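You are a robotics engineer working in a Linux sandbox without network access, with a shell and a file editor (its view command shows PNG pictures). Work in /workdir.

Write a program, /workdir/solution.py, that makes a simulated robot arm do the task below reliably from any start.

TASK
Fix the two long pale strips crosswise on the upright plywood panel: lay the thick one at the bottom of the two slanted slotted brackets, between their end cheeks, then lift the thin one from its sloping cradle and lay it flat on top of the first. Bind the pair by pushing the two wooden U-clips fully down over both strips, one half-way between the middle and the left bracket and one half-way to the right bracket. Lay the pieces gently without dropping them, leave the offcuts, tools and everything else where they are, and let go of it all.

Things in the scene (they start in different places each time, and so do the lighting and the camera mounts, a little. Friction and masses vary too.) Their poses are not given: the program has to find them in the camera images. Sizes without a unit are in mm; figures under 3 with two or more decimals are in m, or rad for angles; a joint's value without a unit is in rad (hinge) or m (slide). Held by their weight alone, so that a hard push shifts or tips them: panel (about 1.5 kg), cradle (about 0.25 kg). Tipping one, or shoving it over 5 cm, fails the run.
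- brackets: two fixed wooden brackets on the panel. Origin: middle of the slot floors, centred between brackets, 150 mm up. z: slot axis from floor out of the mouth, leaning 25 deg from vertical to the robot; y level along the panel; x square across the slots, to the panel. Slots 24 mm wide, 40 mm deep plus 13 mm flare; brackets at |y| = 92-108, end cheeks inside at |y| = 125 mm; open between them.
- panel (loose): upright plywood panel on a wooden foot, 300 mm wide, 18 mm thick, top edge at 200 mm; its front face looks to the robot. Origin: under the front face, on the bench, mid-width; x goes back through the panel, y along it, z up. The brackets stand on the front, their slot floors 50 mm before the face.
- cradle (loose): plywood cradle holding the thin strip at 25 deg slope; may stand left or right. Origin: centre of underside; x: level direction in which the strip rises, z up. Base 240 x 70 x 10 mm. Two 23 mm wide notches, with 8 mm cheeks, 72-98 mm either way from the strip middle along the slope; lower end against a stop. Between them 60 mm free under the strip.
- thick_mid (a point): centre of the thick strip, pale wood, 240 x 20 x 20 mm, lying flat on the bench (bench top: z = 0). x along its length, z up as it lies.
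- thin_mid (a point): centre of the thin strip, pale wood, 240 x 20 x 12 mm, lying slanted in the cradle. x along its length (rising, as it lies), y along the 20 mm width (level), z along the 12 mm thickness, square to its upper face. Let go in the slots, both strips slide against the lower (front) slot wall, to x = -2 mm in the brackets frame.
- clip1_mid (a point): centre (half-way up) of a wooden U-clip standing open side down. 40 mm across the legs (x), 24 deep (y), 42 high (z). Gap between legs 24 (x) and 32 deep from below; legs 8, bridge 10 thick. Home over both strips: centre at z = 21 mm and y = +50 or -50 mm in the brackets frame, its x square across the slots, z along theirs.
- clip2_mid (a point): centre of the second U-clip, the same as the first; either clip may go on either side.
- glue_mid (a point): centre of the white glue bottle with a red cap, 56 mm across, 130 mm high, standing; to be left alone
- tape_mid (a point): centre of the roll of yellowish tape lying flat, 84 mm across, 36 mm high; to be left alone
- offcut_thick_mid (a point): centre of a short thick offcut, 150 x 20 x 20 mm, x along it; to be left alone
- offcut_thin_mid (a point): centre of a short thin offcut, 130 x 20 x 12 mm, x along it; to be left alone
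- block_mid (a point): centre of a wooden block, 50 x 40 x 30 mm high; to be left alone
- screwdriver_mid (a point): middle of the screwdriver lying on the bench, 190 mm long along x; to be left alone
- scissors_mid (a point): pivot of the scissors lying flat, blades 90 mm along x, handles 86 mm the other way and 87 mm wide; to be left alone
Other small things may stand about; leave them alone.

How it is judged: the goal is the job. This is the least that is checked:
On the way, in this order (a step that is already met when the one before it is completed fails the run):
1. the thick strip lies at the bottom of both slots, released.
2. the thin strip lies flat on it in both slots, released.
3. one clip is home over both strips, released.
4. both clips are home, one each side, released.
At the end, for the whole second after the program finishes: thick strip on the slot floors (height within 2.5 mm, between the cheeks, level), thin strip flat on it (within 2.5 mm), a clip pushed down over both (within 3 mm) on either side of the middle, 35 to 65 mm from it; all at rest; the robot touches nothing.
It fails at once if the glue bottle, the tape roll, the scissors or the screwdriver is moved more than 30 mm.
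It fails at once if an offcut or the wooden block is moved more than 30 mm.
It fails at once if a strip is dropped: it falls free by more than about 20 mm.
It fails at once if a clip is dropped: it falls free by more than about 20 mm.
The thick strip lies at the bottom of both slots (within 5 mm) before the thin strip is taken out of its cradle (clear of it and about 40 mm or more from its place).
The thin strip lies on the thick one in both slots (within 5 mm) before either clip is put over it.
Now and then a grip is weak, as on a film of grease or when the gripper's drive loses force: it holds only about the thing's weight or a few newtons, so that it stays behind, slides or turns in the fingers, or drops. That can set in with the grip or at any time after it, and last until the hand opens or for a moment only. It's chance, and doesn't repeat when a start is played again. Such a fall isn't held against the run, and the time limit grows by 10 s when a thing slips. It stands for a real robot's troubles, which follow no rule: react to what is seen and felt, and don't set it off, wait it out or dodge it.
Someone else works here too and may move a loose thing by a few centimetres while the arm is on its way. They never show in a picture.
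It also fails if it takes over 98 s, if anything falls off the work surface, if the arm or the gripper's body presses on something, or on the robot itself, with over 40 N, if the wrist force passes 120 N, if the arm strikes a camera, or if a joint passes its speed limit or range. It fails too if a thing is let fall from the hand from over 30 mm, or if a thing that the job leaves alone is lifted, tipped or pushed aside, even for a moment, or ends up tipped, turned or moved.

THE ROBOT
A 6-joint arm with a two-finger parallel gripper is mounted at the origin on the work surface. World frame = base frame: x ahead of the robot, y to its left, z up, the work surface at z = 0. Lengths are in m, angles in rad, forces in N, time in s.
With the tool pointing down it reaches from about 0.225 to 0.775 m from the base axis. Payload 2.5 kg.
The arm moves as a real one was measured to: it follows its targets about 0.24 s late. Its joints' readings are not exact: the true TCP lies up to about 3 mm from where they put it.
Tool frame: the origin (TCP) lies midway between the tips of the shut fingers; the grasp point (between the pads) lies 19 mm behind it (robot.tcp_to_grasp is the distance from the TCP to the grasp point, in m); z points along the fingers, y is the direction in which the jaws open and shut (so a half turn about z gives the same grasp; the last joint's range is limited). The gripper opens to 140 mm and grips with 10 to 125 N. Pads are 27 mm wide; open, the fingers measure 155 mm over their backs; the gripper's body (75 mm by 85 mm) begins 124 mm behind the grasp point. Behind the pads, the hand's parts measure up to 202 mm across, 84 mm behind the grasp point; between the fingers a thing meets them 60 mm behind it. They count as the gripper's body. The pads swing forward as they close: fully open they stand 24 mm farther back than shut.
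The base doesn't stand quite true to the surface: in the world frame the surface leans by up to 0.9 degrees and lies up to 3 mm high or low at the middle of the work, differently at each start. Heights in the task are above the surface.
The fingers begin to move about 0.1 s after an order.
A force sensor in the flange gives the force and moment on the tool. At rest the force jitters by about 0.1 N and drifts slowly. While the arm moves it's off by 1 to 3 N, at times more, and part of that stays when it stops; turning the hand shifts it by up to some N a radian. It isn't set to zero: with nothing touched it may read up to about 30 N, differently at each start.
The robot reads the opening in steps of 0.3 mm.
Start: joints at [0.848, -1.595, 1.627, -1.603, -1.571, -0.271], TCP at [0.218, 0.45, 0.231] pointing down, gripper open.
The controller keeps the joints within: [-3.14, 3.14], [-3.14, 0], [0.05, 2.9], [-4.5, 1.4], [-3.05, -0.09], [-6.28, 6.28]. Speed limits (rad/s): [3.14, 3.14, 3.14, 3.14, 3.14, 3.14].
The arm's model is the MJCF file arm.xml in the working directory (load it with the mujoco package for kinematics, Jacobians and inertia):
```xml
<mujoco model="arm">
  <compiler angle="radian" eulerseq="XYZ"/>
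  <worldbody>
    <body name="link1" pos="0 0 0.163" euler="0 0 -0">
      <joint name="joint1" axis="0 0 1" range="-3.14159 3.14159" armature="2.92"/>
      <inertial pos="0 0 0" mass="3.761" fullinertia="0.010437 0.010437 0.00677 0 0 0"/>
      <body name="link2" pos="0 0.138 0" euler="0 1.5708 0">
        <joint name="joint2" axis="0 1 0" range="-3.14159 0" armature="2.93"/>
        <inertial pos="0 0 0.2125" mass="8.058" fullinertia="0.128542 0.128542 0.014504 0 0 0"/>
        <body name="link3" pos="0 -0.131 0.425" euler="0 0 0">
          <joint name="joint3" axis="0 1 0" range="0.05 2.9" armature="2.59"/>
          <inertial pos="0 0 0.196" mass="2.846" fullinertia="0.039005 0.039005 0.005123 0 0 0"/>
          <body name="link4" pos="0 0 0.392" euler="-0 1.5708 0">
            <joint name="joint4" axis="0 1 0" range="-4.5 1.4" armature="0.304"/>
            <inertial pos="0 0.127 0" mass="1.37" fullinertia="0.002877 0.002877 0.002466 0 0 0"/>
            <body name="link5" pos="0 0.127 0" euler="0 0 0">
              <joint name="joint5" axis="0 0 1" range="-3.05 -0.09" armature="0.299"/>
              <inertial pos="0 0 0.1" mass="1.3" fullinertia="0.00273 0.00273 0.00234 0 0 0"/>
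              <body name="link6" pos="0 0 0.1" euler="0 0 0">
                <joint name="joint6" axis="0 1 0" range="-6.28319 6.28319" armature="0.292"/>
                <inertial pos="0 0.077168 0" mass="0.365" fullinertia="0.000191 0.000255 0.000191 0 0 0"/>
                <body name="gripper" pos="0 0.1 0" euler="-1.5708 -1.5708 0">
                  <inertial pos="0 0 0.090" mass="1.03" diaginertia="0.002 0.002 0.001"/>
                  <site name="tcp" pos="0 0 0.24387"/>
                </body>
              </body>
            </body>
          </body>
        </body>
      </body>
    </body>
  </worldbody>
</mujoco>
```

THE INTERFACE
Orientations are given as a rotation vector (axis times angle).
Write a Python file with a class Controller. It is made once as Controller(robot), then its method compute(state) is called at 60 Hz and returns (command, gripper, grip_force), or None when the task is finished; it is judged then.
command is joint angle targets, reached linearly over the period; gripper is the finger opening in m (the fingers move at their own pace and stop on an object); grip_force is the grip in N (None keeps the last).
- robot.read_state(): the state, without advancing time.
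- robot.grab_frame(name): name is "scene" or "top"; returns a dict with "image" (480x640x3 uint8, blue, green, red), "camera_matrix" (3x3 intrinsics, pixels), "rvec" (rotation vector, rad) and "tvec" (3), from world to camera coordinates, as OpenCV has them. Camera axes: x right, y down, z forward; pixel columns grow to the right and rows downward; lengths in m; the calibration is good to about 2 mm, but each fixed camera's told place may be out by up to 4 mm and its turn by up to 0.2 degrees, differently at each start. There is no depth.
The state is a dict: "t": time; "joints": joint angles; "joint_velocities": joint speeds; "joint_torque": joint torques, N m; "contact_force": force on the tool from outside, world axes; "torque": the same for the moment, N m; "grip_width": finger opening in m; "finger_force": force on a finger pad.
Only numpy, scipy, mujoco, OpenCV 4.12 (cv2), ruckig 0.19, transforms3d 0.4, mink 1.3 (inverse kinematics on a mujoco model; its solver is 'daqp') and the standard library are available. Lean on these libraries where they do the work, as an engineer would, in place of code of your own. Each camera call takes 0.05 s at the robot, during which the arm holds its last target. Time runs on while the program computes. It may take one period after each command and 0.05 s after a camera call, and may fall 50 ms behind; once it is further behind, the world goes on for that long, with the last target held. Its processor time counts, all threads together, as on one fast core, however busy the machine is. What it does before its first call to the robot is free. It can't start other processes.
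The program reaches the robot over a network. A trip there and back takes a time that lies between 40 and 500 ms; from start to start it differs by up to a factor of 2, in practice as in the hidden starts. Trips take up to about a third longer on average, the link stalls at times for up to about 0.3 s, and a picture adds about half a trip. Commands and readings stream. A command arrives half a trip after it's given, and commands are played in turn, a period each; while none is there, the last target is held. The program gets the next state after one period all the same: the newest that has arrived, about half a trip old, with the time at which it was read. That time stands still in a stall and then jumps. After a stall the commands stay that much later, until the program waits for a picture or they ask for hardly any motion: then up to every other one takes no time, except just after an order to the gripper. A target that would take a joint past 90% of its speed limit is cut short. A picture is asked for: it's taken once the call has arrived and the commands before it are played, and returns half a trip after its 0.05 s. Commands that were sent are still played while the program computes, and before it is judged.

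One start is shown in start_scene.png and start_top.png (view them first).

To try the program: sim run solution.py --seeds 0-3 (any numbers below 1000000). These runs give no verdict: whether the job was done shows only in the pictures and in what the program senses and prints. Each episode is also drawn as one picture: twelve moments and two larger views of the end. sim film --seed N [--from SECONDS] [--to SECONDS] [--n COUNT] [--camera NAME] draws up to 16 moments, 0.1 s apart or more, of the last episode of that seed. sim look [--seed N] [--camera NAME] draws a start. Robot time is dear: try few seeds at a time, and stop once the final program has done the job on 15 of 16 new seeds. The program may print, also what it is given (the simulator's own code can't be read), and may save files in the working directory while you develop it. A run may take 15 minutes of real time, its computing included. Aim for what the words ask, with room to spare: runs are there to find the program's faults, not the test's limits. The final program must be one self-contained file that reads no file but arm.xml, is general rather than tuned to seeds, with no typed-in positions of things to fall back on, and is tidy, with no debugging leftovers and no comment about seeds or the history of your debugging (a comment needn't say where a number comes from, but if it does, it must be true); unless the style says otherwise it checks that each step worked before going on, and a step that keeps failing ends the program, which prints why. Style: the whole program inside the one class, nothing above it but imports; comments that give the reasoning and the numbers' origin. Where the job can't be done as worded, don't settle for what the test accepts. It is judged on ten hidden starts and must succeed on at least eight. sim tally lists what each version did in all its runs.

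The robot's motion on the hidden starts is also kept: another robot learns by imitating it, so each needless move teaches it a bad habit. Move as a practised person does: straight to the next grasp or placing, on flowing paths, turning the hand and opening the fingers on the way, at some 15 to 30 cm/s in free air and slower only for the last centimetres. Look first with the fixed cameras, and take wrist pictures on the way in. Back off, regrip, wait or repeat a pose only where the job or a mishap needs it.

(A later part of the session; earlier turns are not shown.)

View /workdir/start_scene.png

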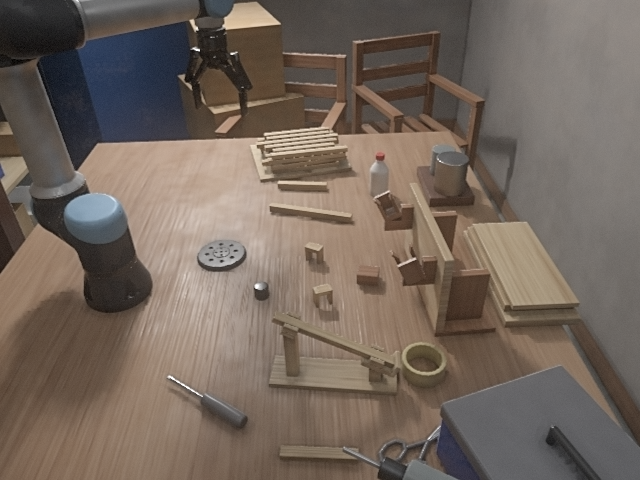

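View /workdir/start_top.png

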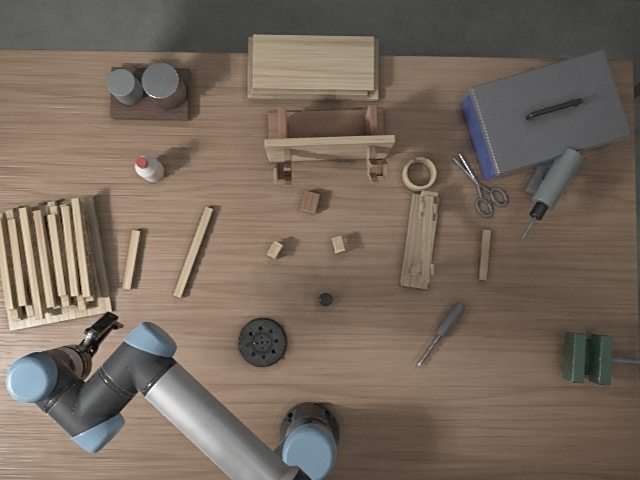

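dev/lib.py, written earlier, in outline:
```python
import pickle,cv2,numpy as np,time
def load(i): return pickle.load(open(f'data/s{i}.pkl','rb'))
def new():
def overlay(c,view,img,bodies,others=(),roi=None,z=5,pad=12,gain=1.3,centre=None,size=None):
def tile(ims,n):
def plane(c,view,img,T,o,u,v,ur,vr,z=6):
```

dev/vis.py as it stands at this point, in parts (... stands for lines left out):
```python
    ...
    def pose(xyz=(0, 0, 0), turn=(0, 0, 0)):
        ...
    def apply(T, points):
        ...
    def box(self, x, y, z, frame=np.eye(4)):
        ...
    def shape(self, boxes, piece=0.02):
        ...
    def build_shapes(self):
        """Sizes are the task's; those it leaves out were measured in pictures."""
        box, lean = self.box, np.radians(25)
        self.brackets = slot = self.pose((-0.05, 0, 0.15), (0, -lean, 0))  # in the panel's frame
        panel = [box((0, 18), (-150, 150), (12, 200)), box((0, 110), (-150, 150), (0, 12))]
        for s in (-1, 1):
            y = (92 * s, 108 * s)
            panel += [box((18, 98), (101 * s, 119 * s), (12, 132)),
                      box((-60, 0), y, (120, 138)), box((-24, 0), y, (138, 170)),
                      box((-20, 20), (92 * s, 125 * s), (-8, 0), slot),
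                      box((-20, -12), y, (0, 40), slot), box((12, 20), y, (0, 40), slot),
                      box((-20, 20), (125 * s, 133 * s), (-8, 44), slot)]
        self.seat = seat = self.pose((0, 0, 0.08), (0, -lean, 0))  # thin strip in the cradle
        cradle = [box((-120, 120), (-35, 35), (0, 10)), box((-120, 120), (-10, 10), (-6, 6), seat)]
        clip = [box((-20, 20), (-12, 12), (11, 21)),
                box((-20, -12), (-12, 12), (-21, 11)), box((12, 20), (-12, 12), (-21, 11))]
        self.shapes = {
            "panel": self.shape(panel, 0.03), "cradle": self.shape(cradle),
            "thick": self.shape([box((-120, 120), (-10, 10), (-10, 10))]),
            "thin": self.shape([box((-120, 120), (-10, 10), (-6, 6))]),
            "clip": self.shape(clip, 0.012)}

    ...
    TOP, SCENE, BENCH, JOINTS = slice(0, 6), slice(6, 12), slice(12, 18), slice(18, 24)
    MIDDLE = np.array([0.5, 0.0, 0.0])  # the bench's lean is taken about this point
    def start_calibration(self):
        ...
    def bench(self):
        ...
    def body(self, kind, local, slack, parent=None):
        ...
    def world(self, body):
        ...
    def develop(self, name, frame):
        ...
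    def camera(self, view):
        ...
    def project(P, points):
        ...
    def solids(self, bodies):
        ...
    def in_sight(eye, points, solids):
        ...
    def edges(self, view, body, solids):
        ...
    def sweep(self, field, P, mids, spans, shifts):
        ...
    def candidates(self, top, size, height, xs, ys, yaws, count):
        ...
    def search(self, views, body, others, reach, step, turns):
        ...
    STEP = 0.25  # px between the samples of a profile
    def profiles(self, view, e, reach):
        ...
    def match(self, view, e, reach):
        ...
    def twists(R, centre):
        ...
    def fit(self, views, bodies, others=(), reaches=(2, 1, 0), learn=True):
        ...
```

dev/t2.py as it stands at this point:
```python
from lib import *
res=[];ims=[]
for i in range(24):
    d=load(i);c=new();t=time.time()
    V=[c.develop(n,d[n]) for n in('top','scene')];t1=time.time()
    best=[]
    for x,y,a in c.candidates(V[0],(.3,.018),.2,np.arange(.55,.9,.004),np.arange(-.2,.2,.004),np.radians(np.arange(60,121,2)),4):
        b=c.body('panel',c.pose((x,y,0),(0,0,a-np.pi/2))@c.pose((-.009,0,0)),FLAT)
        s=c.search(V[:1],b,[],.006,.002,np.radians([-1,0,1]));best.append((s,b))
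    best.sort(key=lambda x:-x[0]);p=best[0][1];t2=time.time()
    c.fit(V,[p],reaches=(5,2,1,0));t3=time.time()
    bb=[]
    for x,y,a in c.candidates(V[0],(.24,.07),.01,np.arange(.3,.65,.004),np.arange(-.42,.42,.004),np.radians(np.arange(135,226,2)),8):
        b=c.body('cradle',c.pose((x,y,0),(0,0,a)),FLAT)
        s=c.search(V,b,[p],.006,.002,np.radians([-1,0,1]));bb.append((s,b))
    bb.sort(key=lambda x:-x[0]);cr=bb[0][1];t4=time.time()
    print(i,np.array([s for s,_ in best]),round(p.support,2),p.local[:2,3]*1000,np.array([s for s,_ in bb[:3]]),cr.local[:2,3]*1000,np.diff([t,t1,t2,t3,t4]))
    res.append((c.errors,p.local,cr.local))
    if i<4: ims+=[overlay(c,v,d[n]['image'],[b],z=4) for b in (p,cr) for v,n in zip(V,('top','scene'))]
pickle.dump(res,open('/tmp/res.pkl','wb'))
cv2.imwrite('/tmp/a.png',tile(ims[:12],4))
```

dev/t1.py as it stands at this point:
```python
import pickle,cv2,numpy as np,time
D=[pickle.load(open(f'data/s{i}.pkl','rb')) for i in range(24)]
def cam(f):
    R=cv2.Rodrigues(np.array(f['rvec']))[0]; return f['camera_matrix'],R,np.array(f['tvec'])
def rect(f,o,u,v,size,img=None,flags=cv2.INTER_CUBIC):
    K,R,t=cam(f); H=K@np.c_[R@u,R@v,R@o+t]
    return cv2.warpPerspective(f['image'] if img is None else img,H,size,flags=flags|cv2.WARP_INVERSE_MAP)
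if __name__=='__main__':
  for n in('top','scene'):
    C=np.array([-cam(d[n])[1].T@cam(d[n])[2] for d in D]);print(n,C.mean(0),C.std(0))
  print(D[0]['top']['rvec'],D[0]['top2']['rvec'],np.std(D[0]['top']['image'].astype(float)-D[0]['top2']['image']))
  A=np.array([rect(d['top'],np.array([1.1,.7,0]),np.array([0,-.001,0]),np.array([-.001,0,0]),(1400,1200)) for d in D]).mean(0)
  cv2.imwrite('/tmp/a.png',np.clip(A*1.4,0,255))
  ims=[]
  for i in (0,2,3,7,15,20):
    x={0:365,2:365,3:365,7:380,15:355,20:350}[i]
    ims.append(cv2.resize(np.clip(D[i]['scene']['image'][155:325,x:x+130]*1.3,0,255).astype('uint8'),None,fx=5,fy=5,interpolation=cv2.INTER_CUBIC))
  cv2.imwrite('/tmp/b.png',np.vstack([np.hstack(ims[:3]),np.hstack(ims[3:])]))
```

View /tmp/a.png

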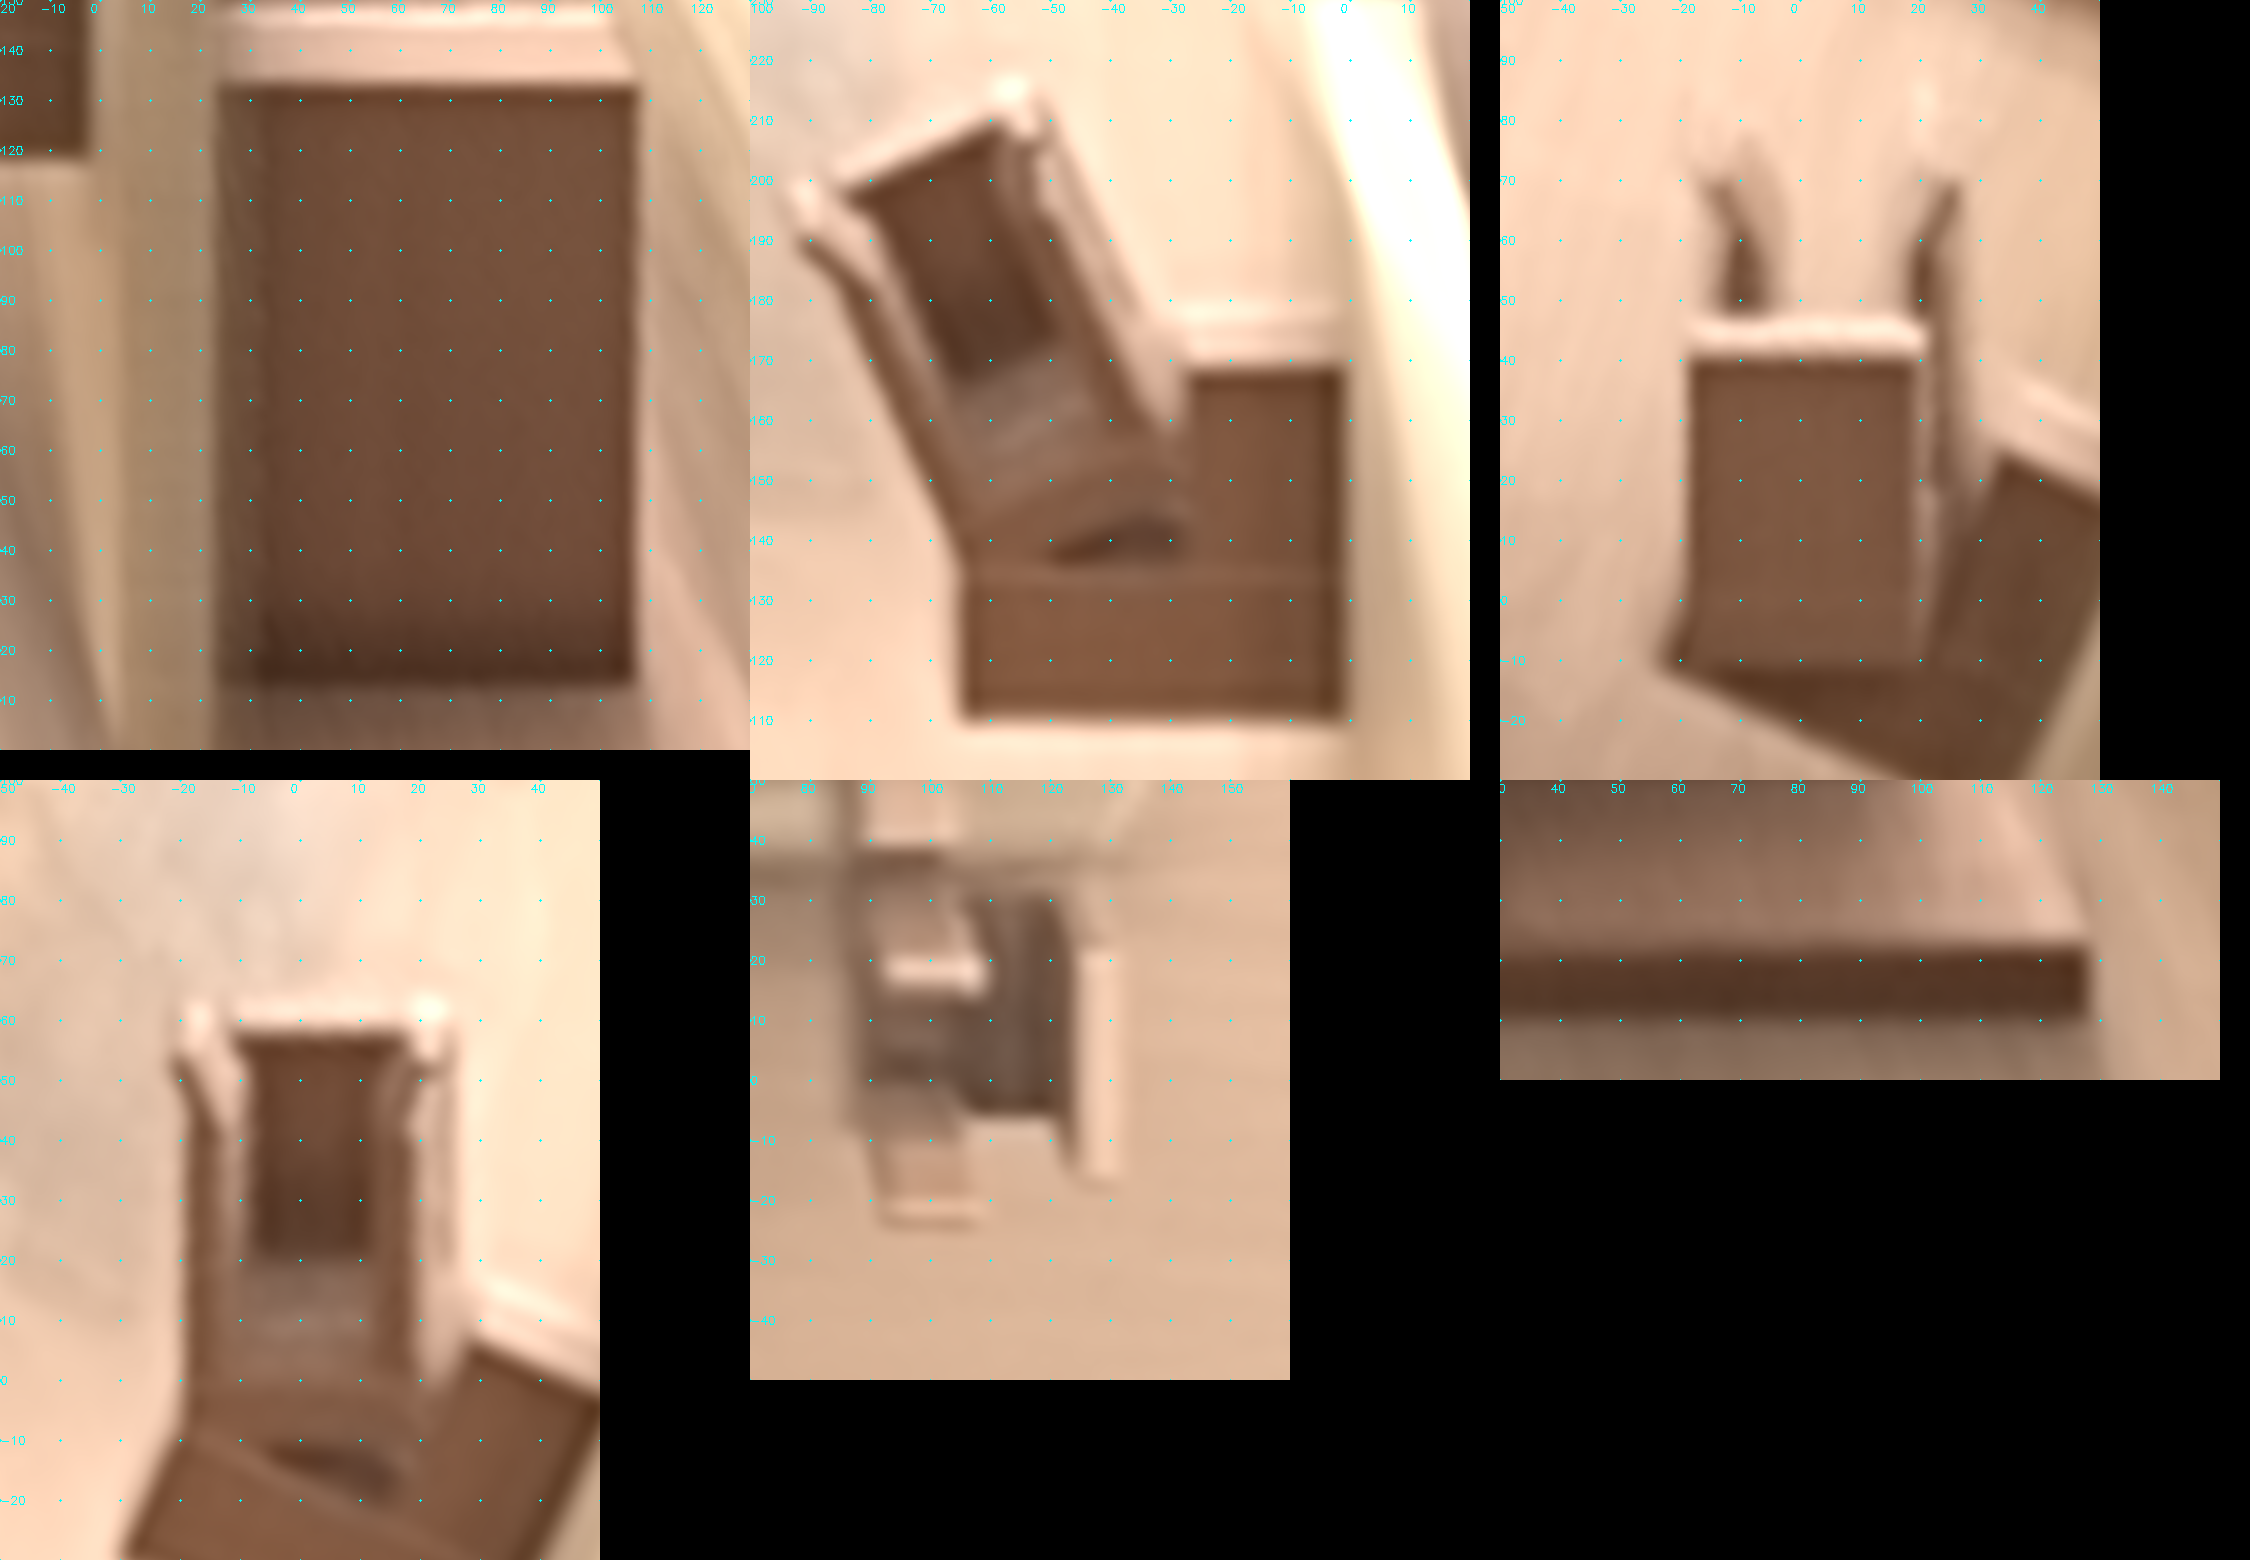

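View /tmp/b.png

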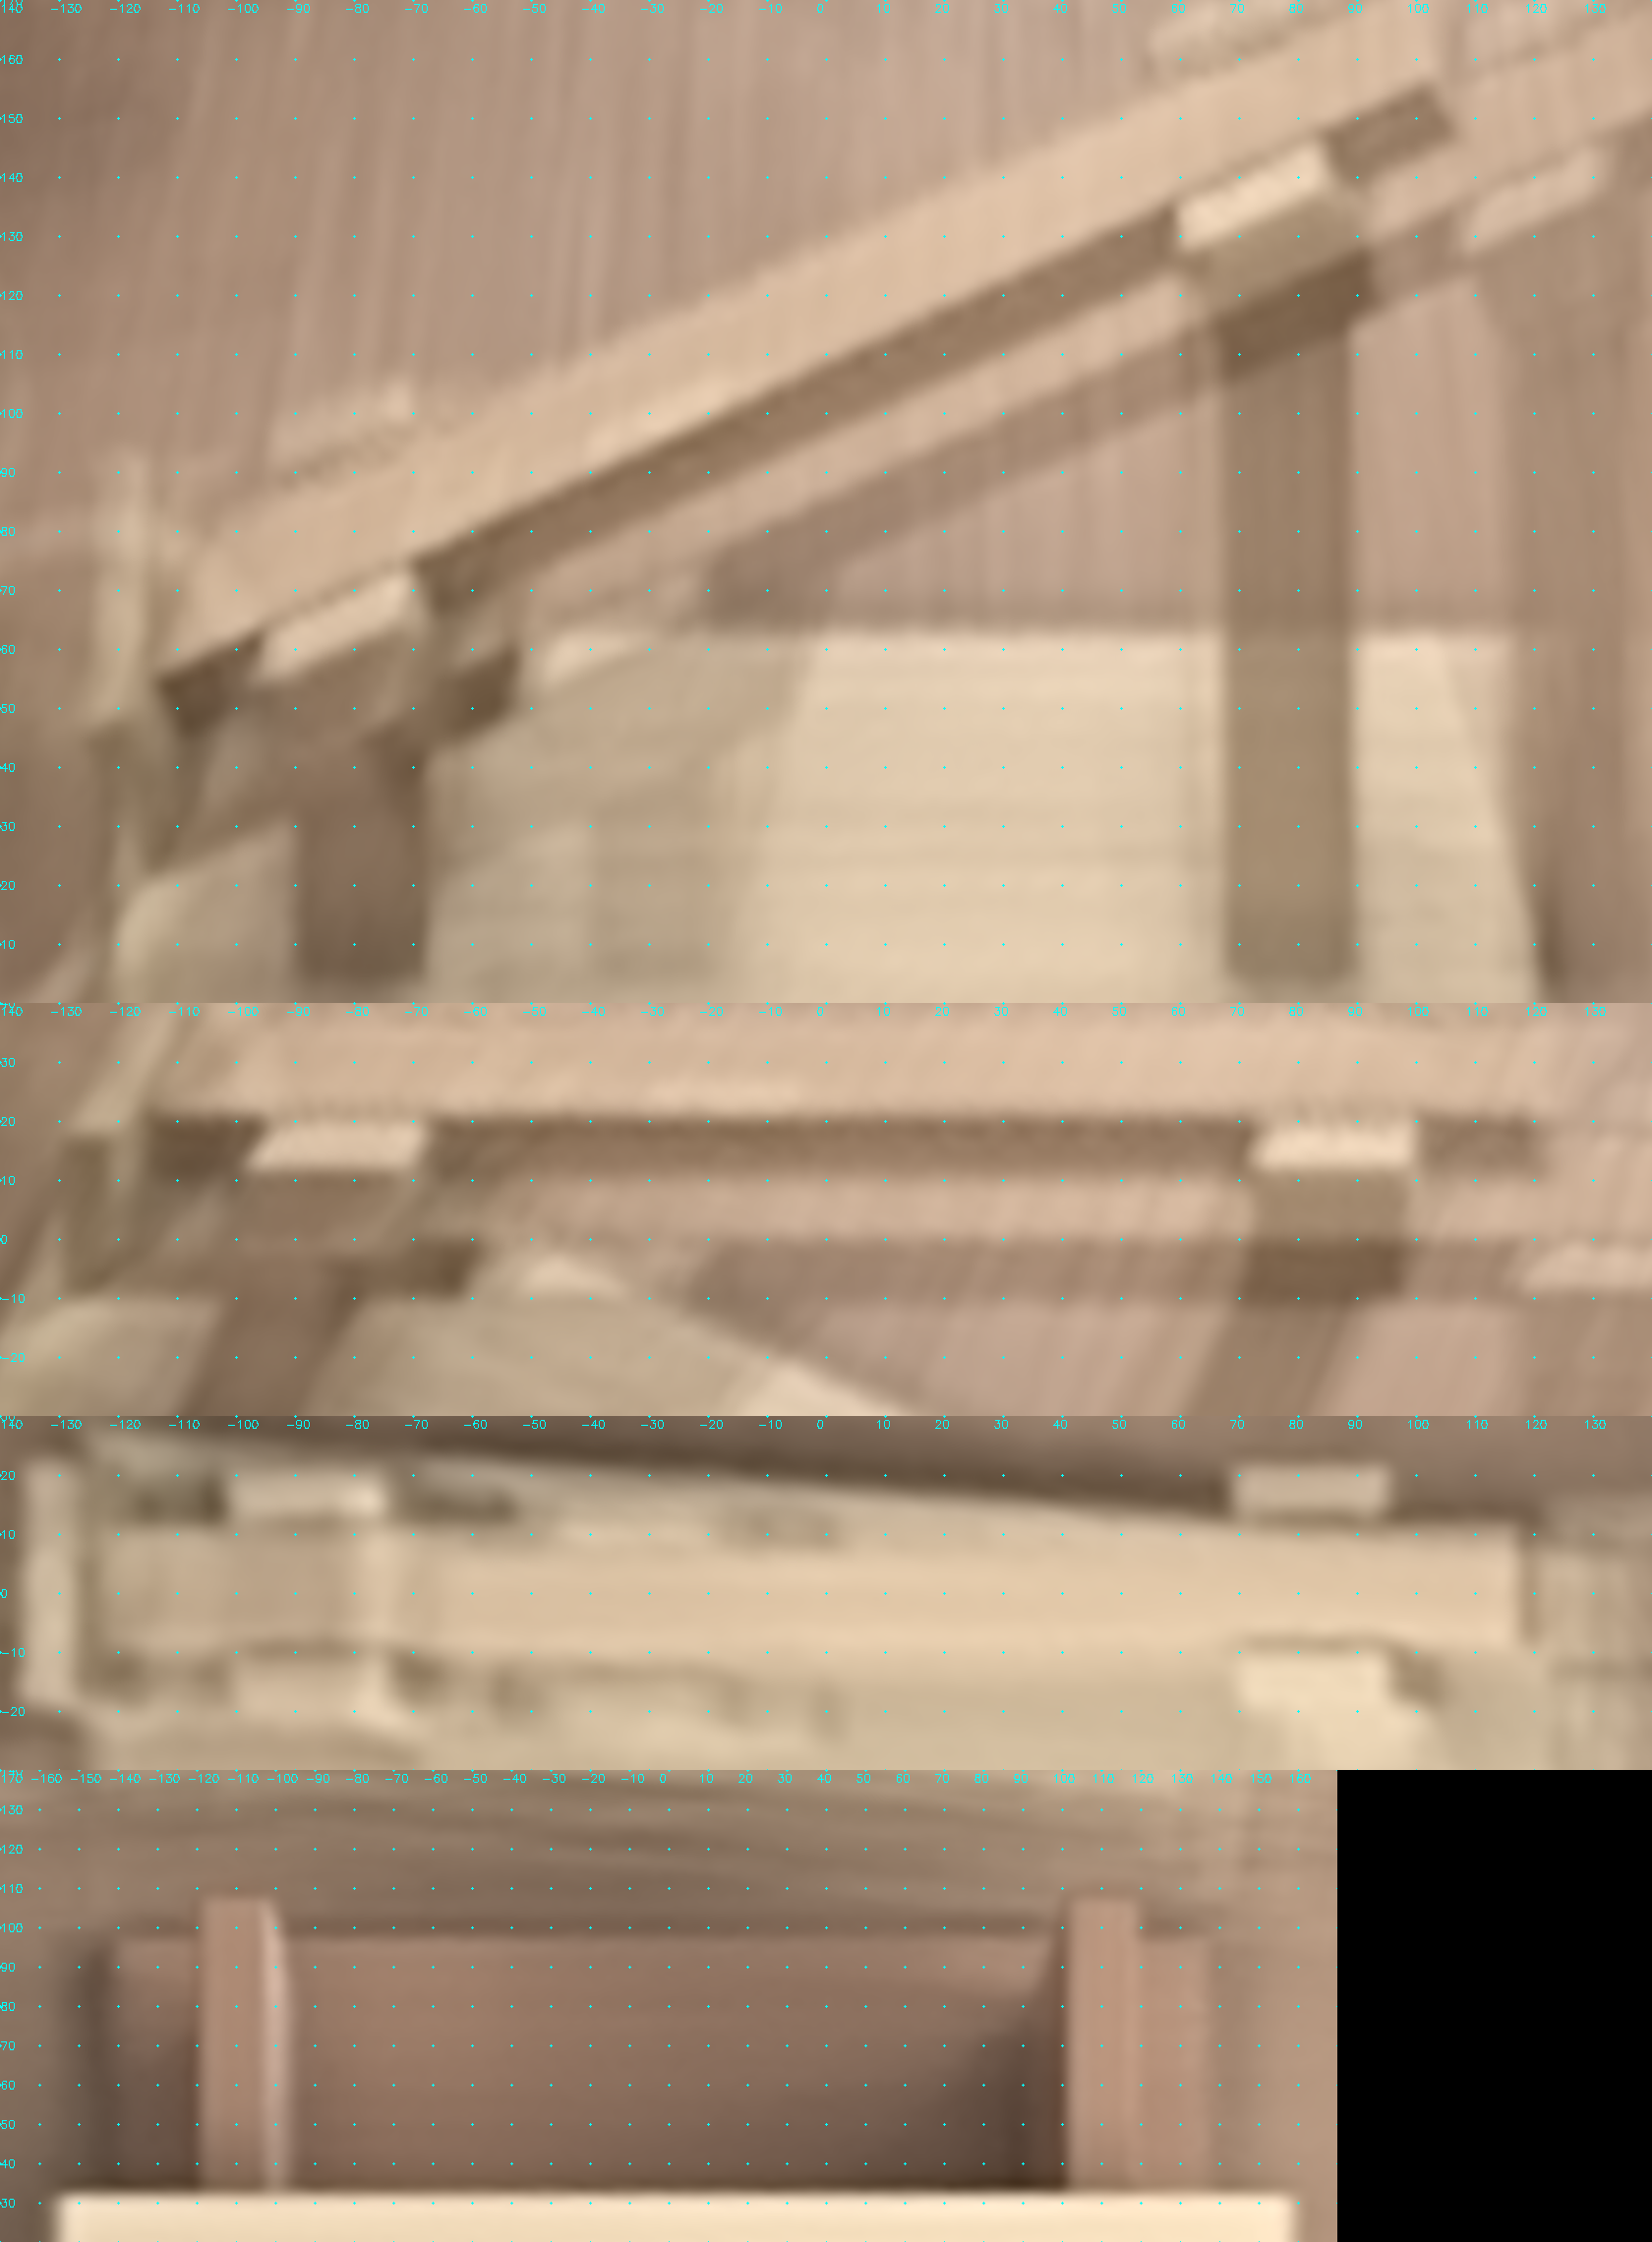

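```bash
cd /workdir/dev; python - <<'E'
s=open('vis.py').read()
a=s.index("        panel = [box((0, 18)");b=s.index("        clip = [box(")
s=s[:a]+'''        panel = [box((0, 18), (-150, 150), (12, 200)), box((0, 128), (-150, 150), (0, 12))]
        for s in (-1, 1):
            y = (92 * s, 108 * s)
            panel += [box((18, 108), (101 * s, 119 * s), (12, 132)),  # gusset behind
                      box((-65, 0), y, (110, 134)), box((-27, 0), y, (134, 168)),  # bracket's arm
                      box((-19, 19), (92 * s, 125 * s), (-12, 0), slot),
                      box((-19, -12), y, (0, 44), slot), box((12, 19), y, (0, 44), slot),
                      box((-19, 19), (125 * s, 133 * s), (-12, 40), slot)]
        self.seat = seat = self.pose((0, 0, 0.1), (0, -lean, 0))  # the thin strip in the cradle
        cradle = [box((-120, 120), (-35, 35), (0, 10)),
                  box((68, 90), (-15, 15), (10, 118)), box((-90, -68), (-15, 15), (10, 42)),
                  box((72, 98), (-19.5, 19.5), (-18, -6), seat),
                  box((-128, -60), (-19.5, 19.5), (-18, -6), seat),
                  box((-128, -120), (-19.5, 19.5), (-6, 12), seat)]
        cradle += [box((72 * s, 98 * s), (11.5 * t, 19.5 * t), (-6, 4), seat)
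                   for s, t in product((-1, 1), repeat=2)]
        thin = ((-120, 120), (-10, 10), (-6, 6))
'''+s[b:]
s=s.replace('''"cradle": self.shape(cradle),''','''"cradle": self.shape(cradle),
            "full cradle": self.shape(cradle + [box(*thin, seat)]),''').replace("self.shape([box((-120, 120), (-10, 10), (-6, 6))])","self.shape([box(*thin)])")
s+='''
    # A thing on the bench may slide and turn, but hardly lift or tilt (m and rad).
    FLAT = (0.01, 0.01, 2e-4, 1e-3, 1e-3, 0.1)

    def detect(self, views, kind, size, height, rise, area, yaws, others, count=10):
        """Places on the bench where a thing of this kind may be, the likeliest first.

        `size` and `height` describe a level rectangle of it that shows from above, and `rise`
        is the height of its origin. Each rectangle found is scored with the whole shape."""
        xs, ys = (np.arange(*span, 0.004) for span in area)
        fine = np.linspace(-0.5, 0.5, 3) * (yaws[1] - yaws[0])
        found = []
        for x, y, yaw in self.candidates(views[0], size, height, xs, ys, yaws, count):
            body = self.body(kind, self.pose((x, y, rise), (0, 0, yaw)), self.FLAT)
            body.score = self.search(views, body, others, 0.006, 0.002, fine)
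            found.append(body)
        return sorted(found, key=lambda body: -body.score)
'''
open('vis.py','w').write(s)
E
cat > t2.py <<'E'
from lib import *
res=[];ims=[];ims2=[];acc={}
deg=lambda *a:np.radians(np.arange(*a))
for i in range(24):
    d=load(i);c=new();t=time.time()
    V=[c.develop(n,d[n]) for n in('top','scene')]
    P=c.detect(V[:1],'panel',(.018,.3),.2,0,((.55,.9),(-.2,.2)),deg(-30,31,2),[],4)
    p=P[0];p.local=p.local
    c.search(V[:1],p,[],.012,.002,[0])
    c.fit(V,[p],reaches=(5,2,1,0))
    C=c.detect(V,'full cradle',(.24,.07),.01,0,((.3,.65),(-.42,.42)),deg(135,226,2),[p],12);cr=C[0]
    K=c.detect(V,'thick',(.24,.02),.02,.01,((.3,.65),(-.42,.42)),deg(-60,61,1.5),[p,cr],12);k=K[0]
    L=c.detect(V,'clip',(.04,.024),.042,.021,((.3,.65),(-.25,.25)),deg(-90,90,10),[p,cr,k],20)
    B=[p,cr,k,L[0],L[1]];c.fit(V,B)
    print(i,*[np.array([b.score for b in X[:4]]) for X in(P,C,K,L)],np.array([b.support for b in B]),round(time.time()-t,2))
    res.append((c.errors,[b.local for b in B]))
    ims2+=[overlay(c,v,d[n]['image'],[b],B,z=4,size=(40,40),gain=1.1) for b in L[:2] for v,n in zip(V,('top','scene'))]
    for nm,b,sz in(('p',p,(150,170)),('c',cr,(150,110))):
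        if i in(1,2,8): ims+=[overlay(c,v,d[n]['image'],[b],z=4,gain=1.1) for v,n in zip(V,('top','scene'))]
pickle.dump(res,open('/tmp/res.pkl','wb'))
print(np.std([r[0] for r in res],0)*1000,np.mean([r[0] for r in res],0)*1000)
cv2.imwrite('/tmp/a.png',tile(ims[:12],4));cv2.imwrite('/tmp/b.png',tile(ims2,12))
E
OMP_NUM_THREADS=1 python t2.py
```

View /tmp/a.png

View /tmp/b.png

```text
0 [0.21 0.08 0.03 0.03] [0.32 0.14 0.07 0.07] [0.55 0.42 0.41 0.39] [0.46 0.42 0.18 0.17] [0.67 0.63 0.78 0.71 0.67] 0.45
1 [0.28 0.1  0.04 0.03] [0.3  0.13 0.12 0.09] [0.44 0.39 0.33 0.32] [0.49 0.46 0.32 0.31] [0.67 0.57 0.74 0.7  0.73] 0.49
2 [0.23 0.1  0.05 0.05] [0.27 0.15 0.11 0.09] [0.41 0.32 0.3  0.26] [0.42 0.41 0.21 0.19] [0.69 0.64 0.72 0.72 0.71] 0.47
3 [0.28 0.05 0.04 0.03] [0.34 0.11 0.08 0.07] [0.47 0.41 0.34 0.34] [0.55 0.44 0.29 0.29] [0.66 0.63 0.65 0.74 0.7 ] 0.54
4 [0.22 0.04 0.04 0.03] [0.32 0.12 0.12 0.11] [0.39 0.33 0.3  0.2 ] [0.54 0.43 0.21 0.2 ] [0.7  0.66 0.73 0.69 0.67] 0.46
5 [0.29 0.06 0.05 0.04] [0.27 0.11 0.11 0.1 ] [0.48 0.37 0.33 0.29] [0.53 0.48 0.32 0.3 ] [0.68 0.57 0.62 0.78 0.68] 0.48
6 [0.21 0.08 0.07 0.04] [0.28 0.15 0.11 0.1 ] [0.48 0.37 0.34 0.31] [0.47 0.44 0.19 0.18] [0.62 0.62 0.76 0.74 0.63] 0.47
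7 [0.25 0.04 0.04 0.04] [0.31 0.16 0.11 0.1 ] [0.42 0.32 0.3  0.3 ] [0.44 0.39 0.26 0.23] [0.67 0.63 0.74 0.71 0.71] 0.47
8 [0.23 0.06 0.03 0.03] [0.29 0.14 0.1  0.09] [0.4  0.34 0.33 0.3 ] [0.39 0.37 0.28 0.28] [0.65 0.59 0.71 0.69 0.63] 0.46
9 [0.23 0.05 0.05 0.05] [0.29 0.11 0.11 0.11] [0.45 0.35 0.31 0.27] [0.48 0.42 0.22 0.2 ] [0.7  0.64 0.79 0.77 0.75] 0.45
10 [0.3  0.05 0.04 0.04] [0.31 0.12 0.09 0.09] [0.4  0.4  0.29 0.29] [0.5  0.45 0.41 0.27] [0.66 0.6  0.7  0.78 0.57] 0.46
11 [0.24 0.04 0.03 0.02] [0.3  0.18 0.15 0.1 ] [0.44 0.43 0.35 0.33] [0.54 0.39 0.28 0.22] [0.69 0.65 0.72 0.78 0.68] 0.47
12 [0.23 0.09 0.07 0.02] [0.31 0.12 0.1  0.1 ] [0.47 0.37 0.35 0.34] [0.46 0.4  0.22 0.19] [0.67 0.64 0.74 0.73 0.61] 0.48
13 [0.28 0.07 0.05 0.03] [0.29 0.15 0.12 0.1 ] [0.48 0.39 0.33 0.3 ] [0.48 0.47 0.36 0.23] [0.69 0.62 0.78 0.73 0.76] 0.46
14 [0.32 0.04 0.04 0.02] [0.35 0.13 0.09 0.08] [0.41 0.32 0.32 0.31] [0.47 0.44 0.23 0.21] [0.68 0.61 0.7  0.71 0.66] 0.47
15 [0.11 0.05 0.03 0.02] [0.22 0.12 0.1  0.09] [0.26 0.23 0.22 0.21] [0.34 0.3  0.22 0.19] [0.33 0.66 0.53 0.55 0.54] 0.47
16 [0.23 0.07 0.07 0.03] [0.32 0.12 0.12 0.11] [0.41 0.33 0.33 0.31] [0.49 0.48 0.21 0.2 ] [0.67 0.69 0.74 0.7  0.71] 0.51
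17 [0.3  0.07 0.04 0.02] [0.32 0.14 0.13 0.13] [0.43 0.32 0.31 0.27] [0.6  0.49 0.25 0.22] [0.68 0.62 0.74 0.82 0.74] 0.47
18 [0.29 0.07 0.05 0.04] [0.31 0.14 0.08 0.07] [0.39 0.33 0.31 0.31] [0.49 0.47 0.27 0.26] [0.67 0.58 0.69 0.71 0.71] 0.47
19 [0.28 0.07 0.04 0.04] [0.31 0.13 0.13 0.11] [0.42 0.34 0.31 0.26] [0.54 0.44 0.32 0.31] [0.67 0.64 0.74 0.71 0.7 ] 0.46
20 [0.32 0.05 0.03 0.03] [0.3  0.11 0.1  0.08] [0.46 0.38 0.38 0.36] [0.55 0.48 0.34 0.23] [0.68 0.58 0.67 0.74 0.75] 0.46
21 [0.22 0.08 0.04 0.02] [0.33 0.14 0.13 0.11] [0.41 0.31 0.31 0.25] [0.5  0.49 0.3  0.25] [0.66 0.64 0.73 0.75 0.74] 0.49
22 [0.27 0.07 0.03 0.03] [0.3  0.13 0.12 0.08] [0.4  0.29 0.28 0.26] [0.49 0.47 0.21 0.18] [0.63 0.59 0.7  0.75 0.63] 0.46
23 [0.3  0.07 0.04 0.03] [0.26 0.12 0.1  0.1 ] [0.4  0.29 0.28 0.27] [0.4  0.36 0.32 0.23] [0.66 0.57 0.69 0.71 0.66] 0.53
[1.01 1.06 1.11 0.8  0.76 1.09 1.15 1.17 1.7  0.88 0.61 0.98 0.   0.   0.97 7.35 7.88 0.   0.   0.   0.   0.   0.   0.  ] [ 0.3   0.23  1.12 -0.02  0.72 -0.08 -0.24 -0.09 -0.46 -0.12 -0.71  0.21 -0.   -0.   -0.42  1.49 -4.56  0.    0.    0.    0.    0.    0.    0.  ]
```

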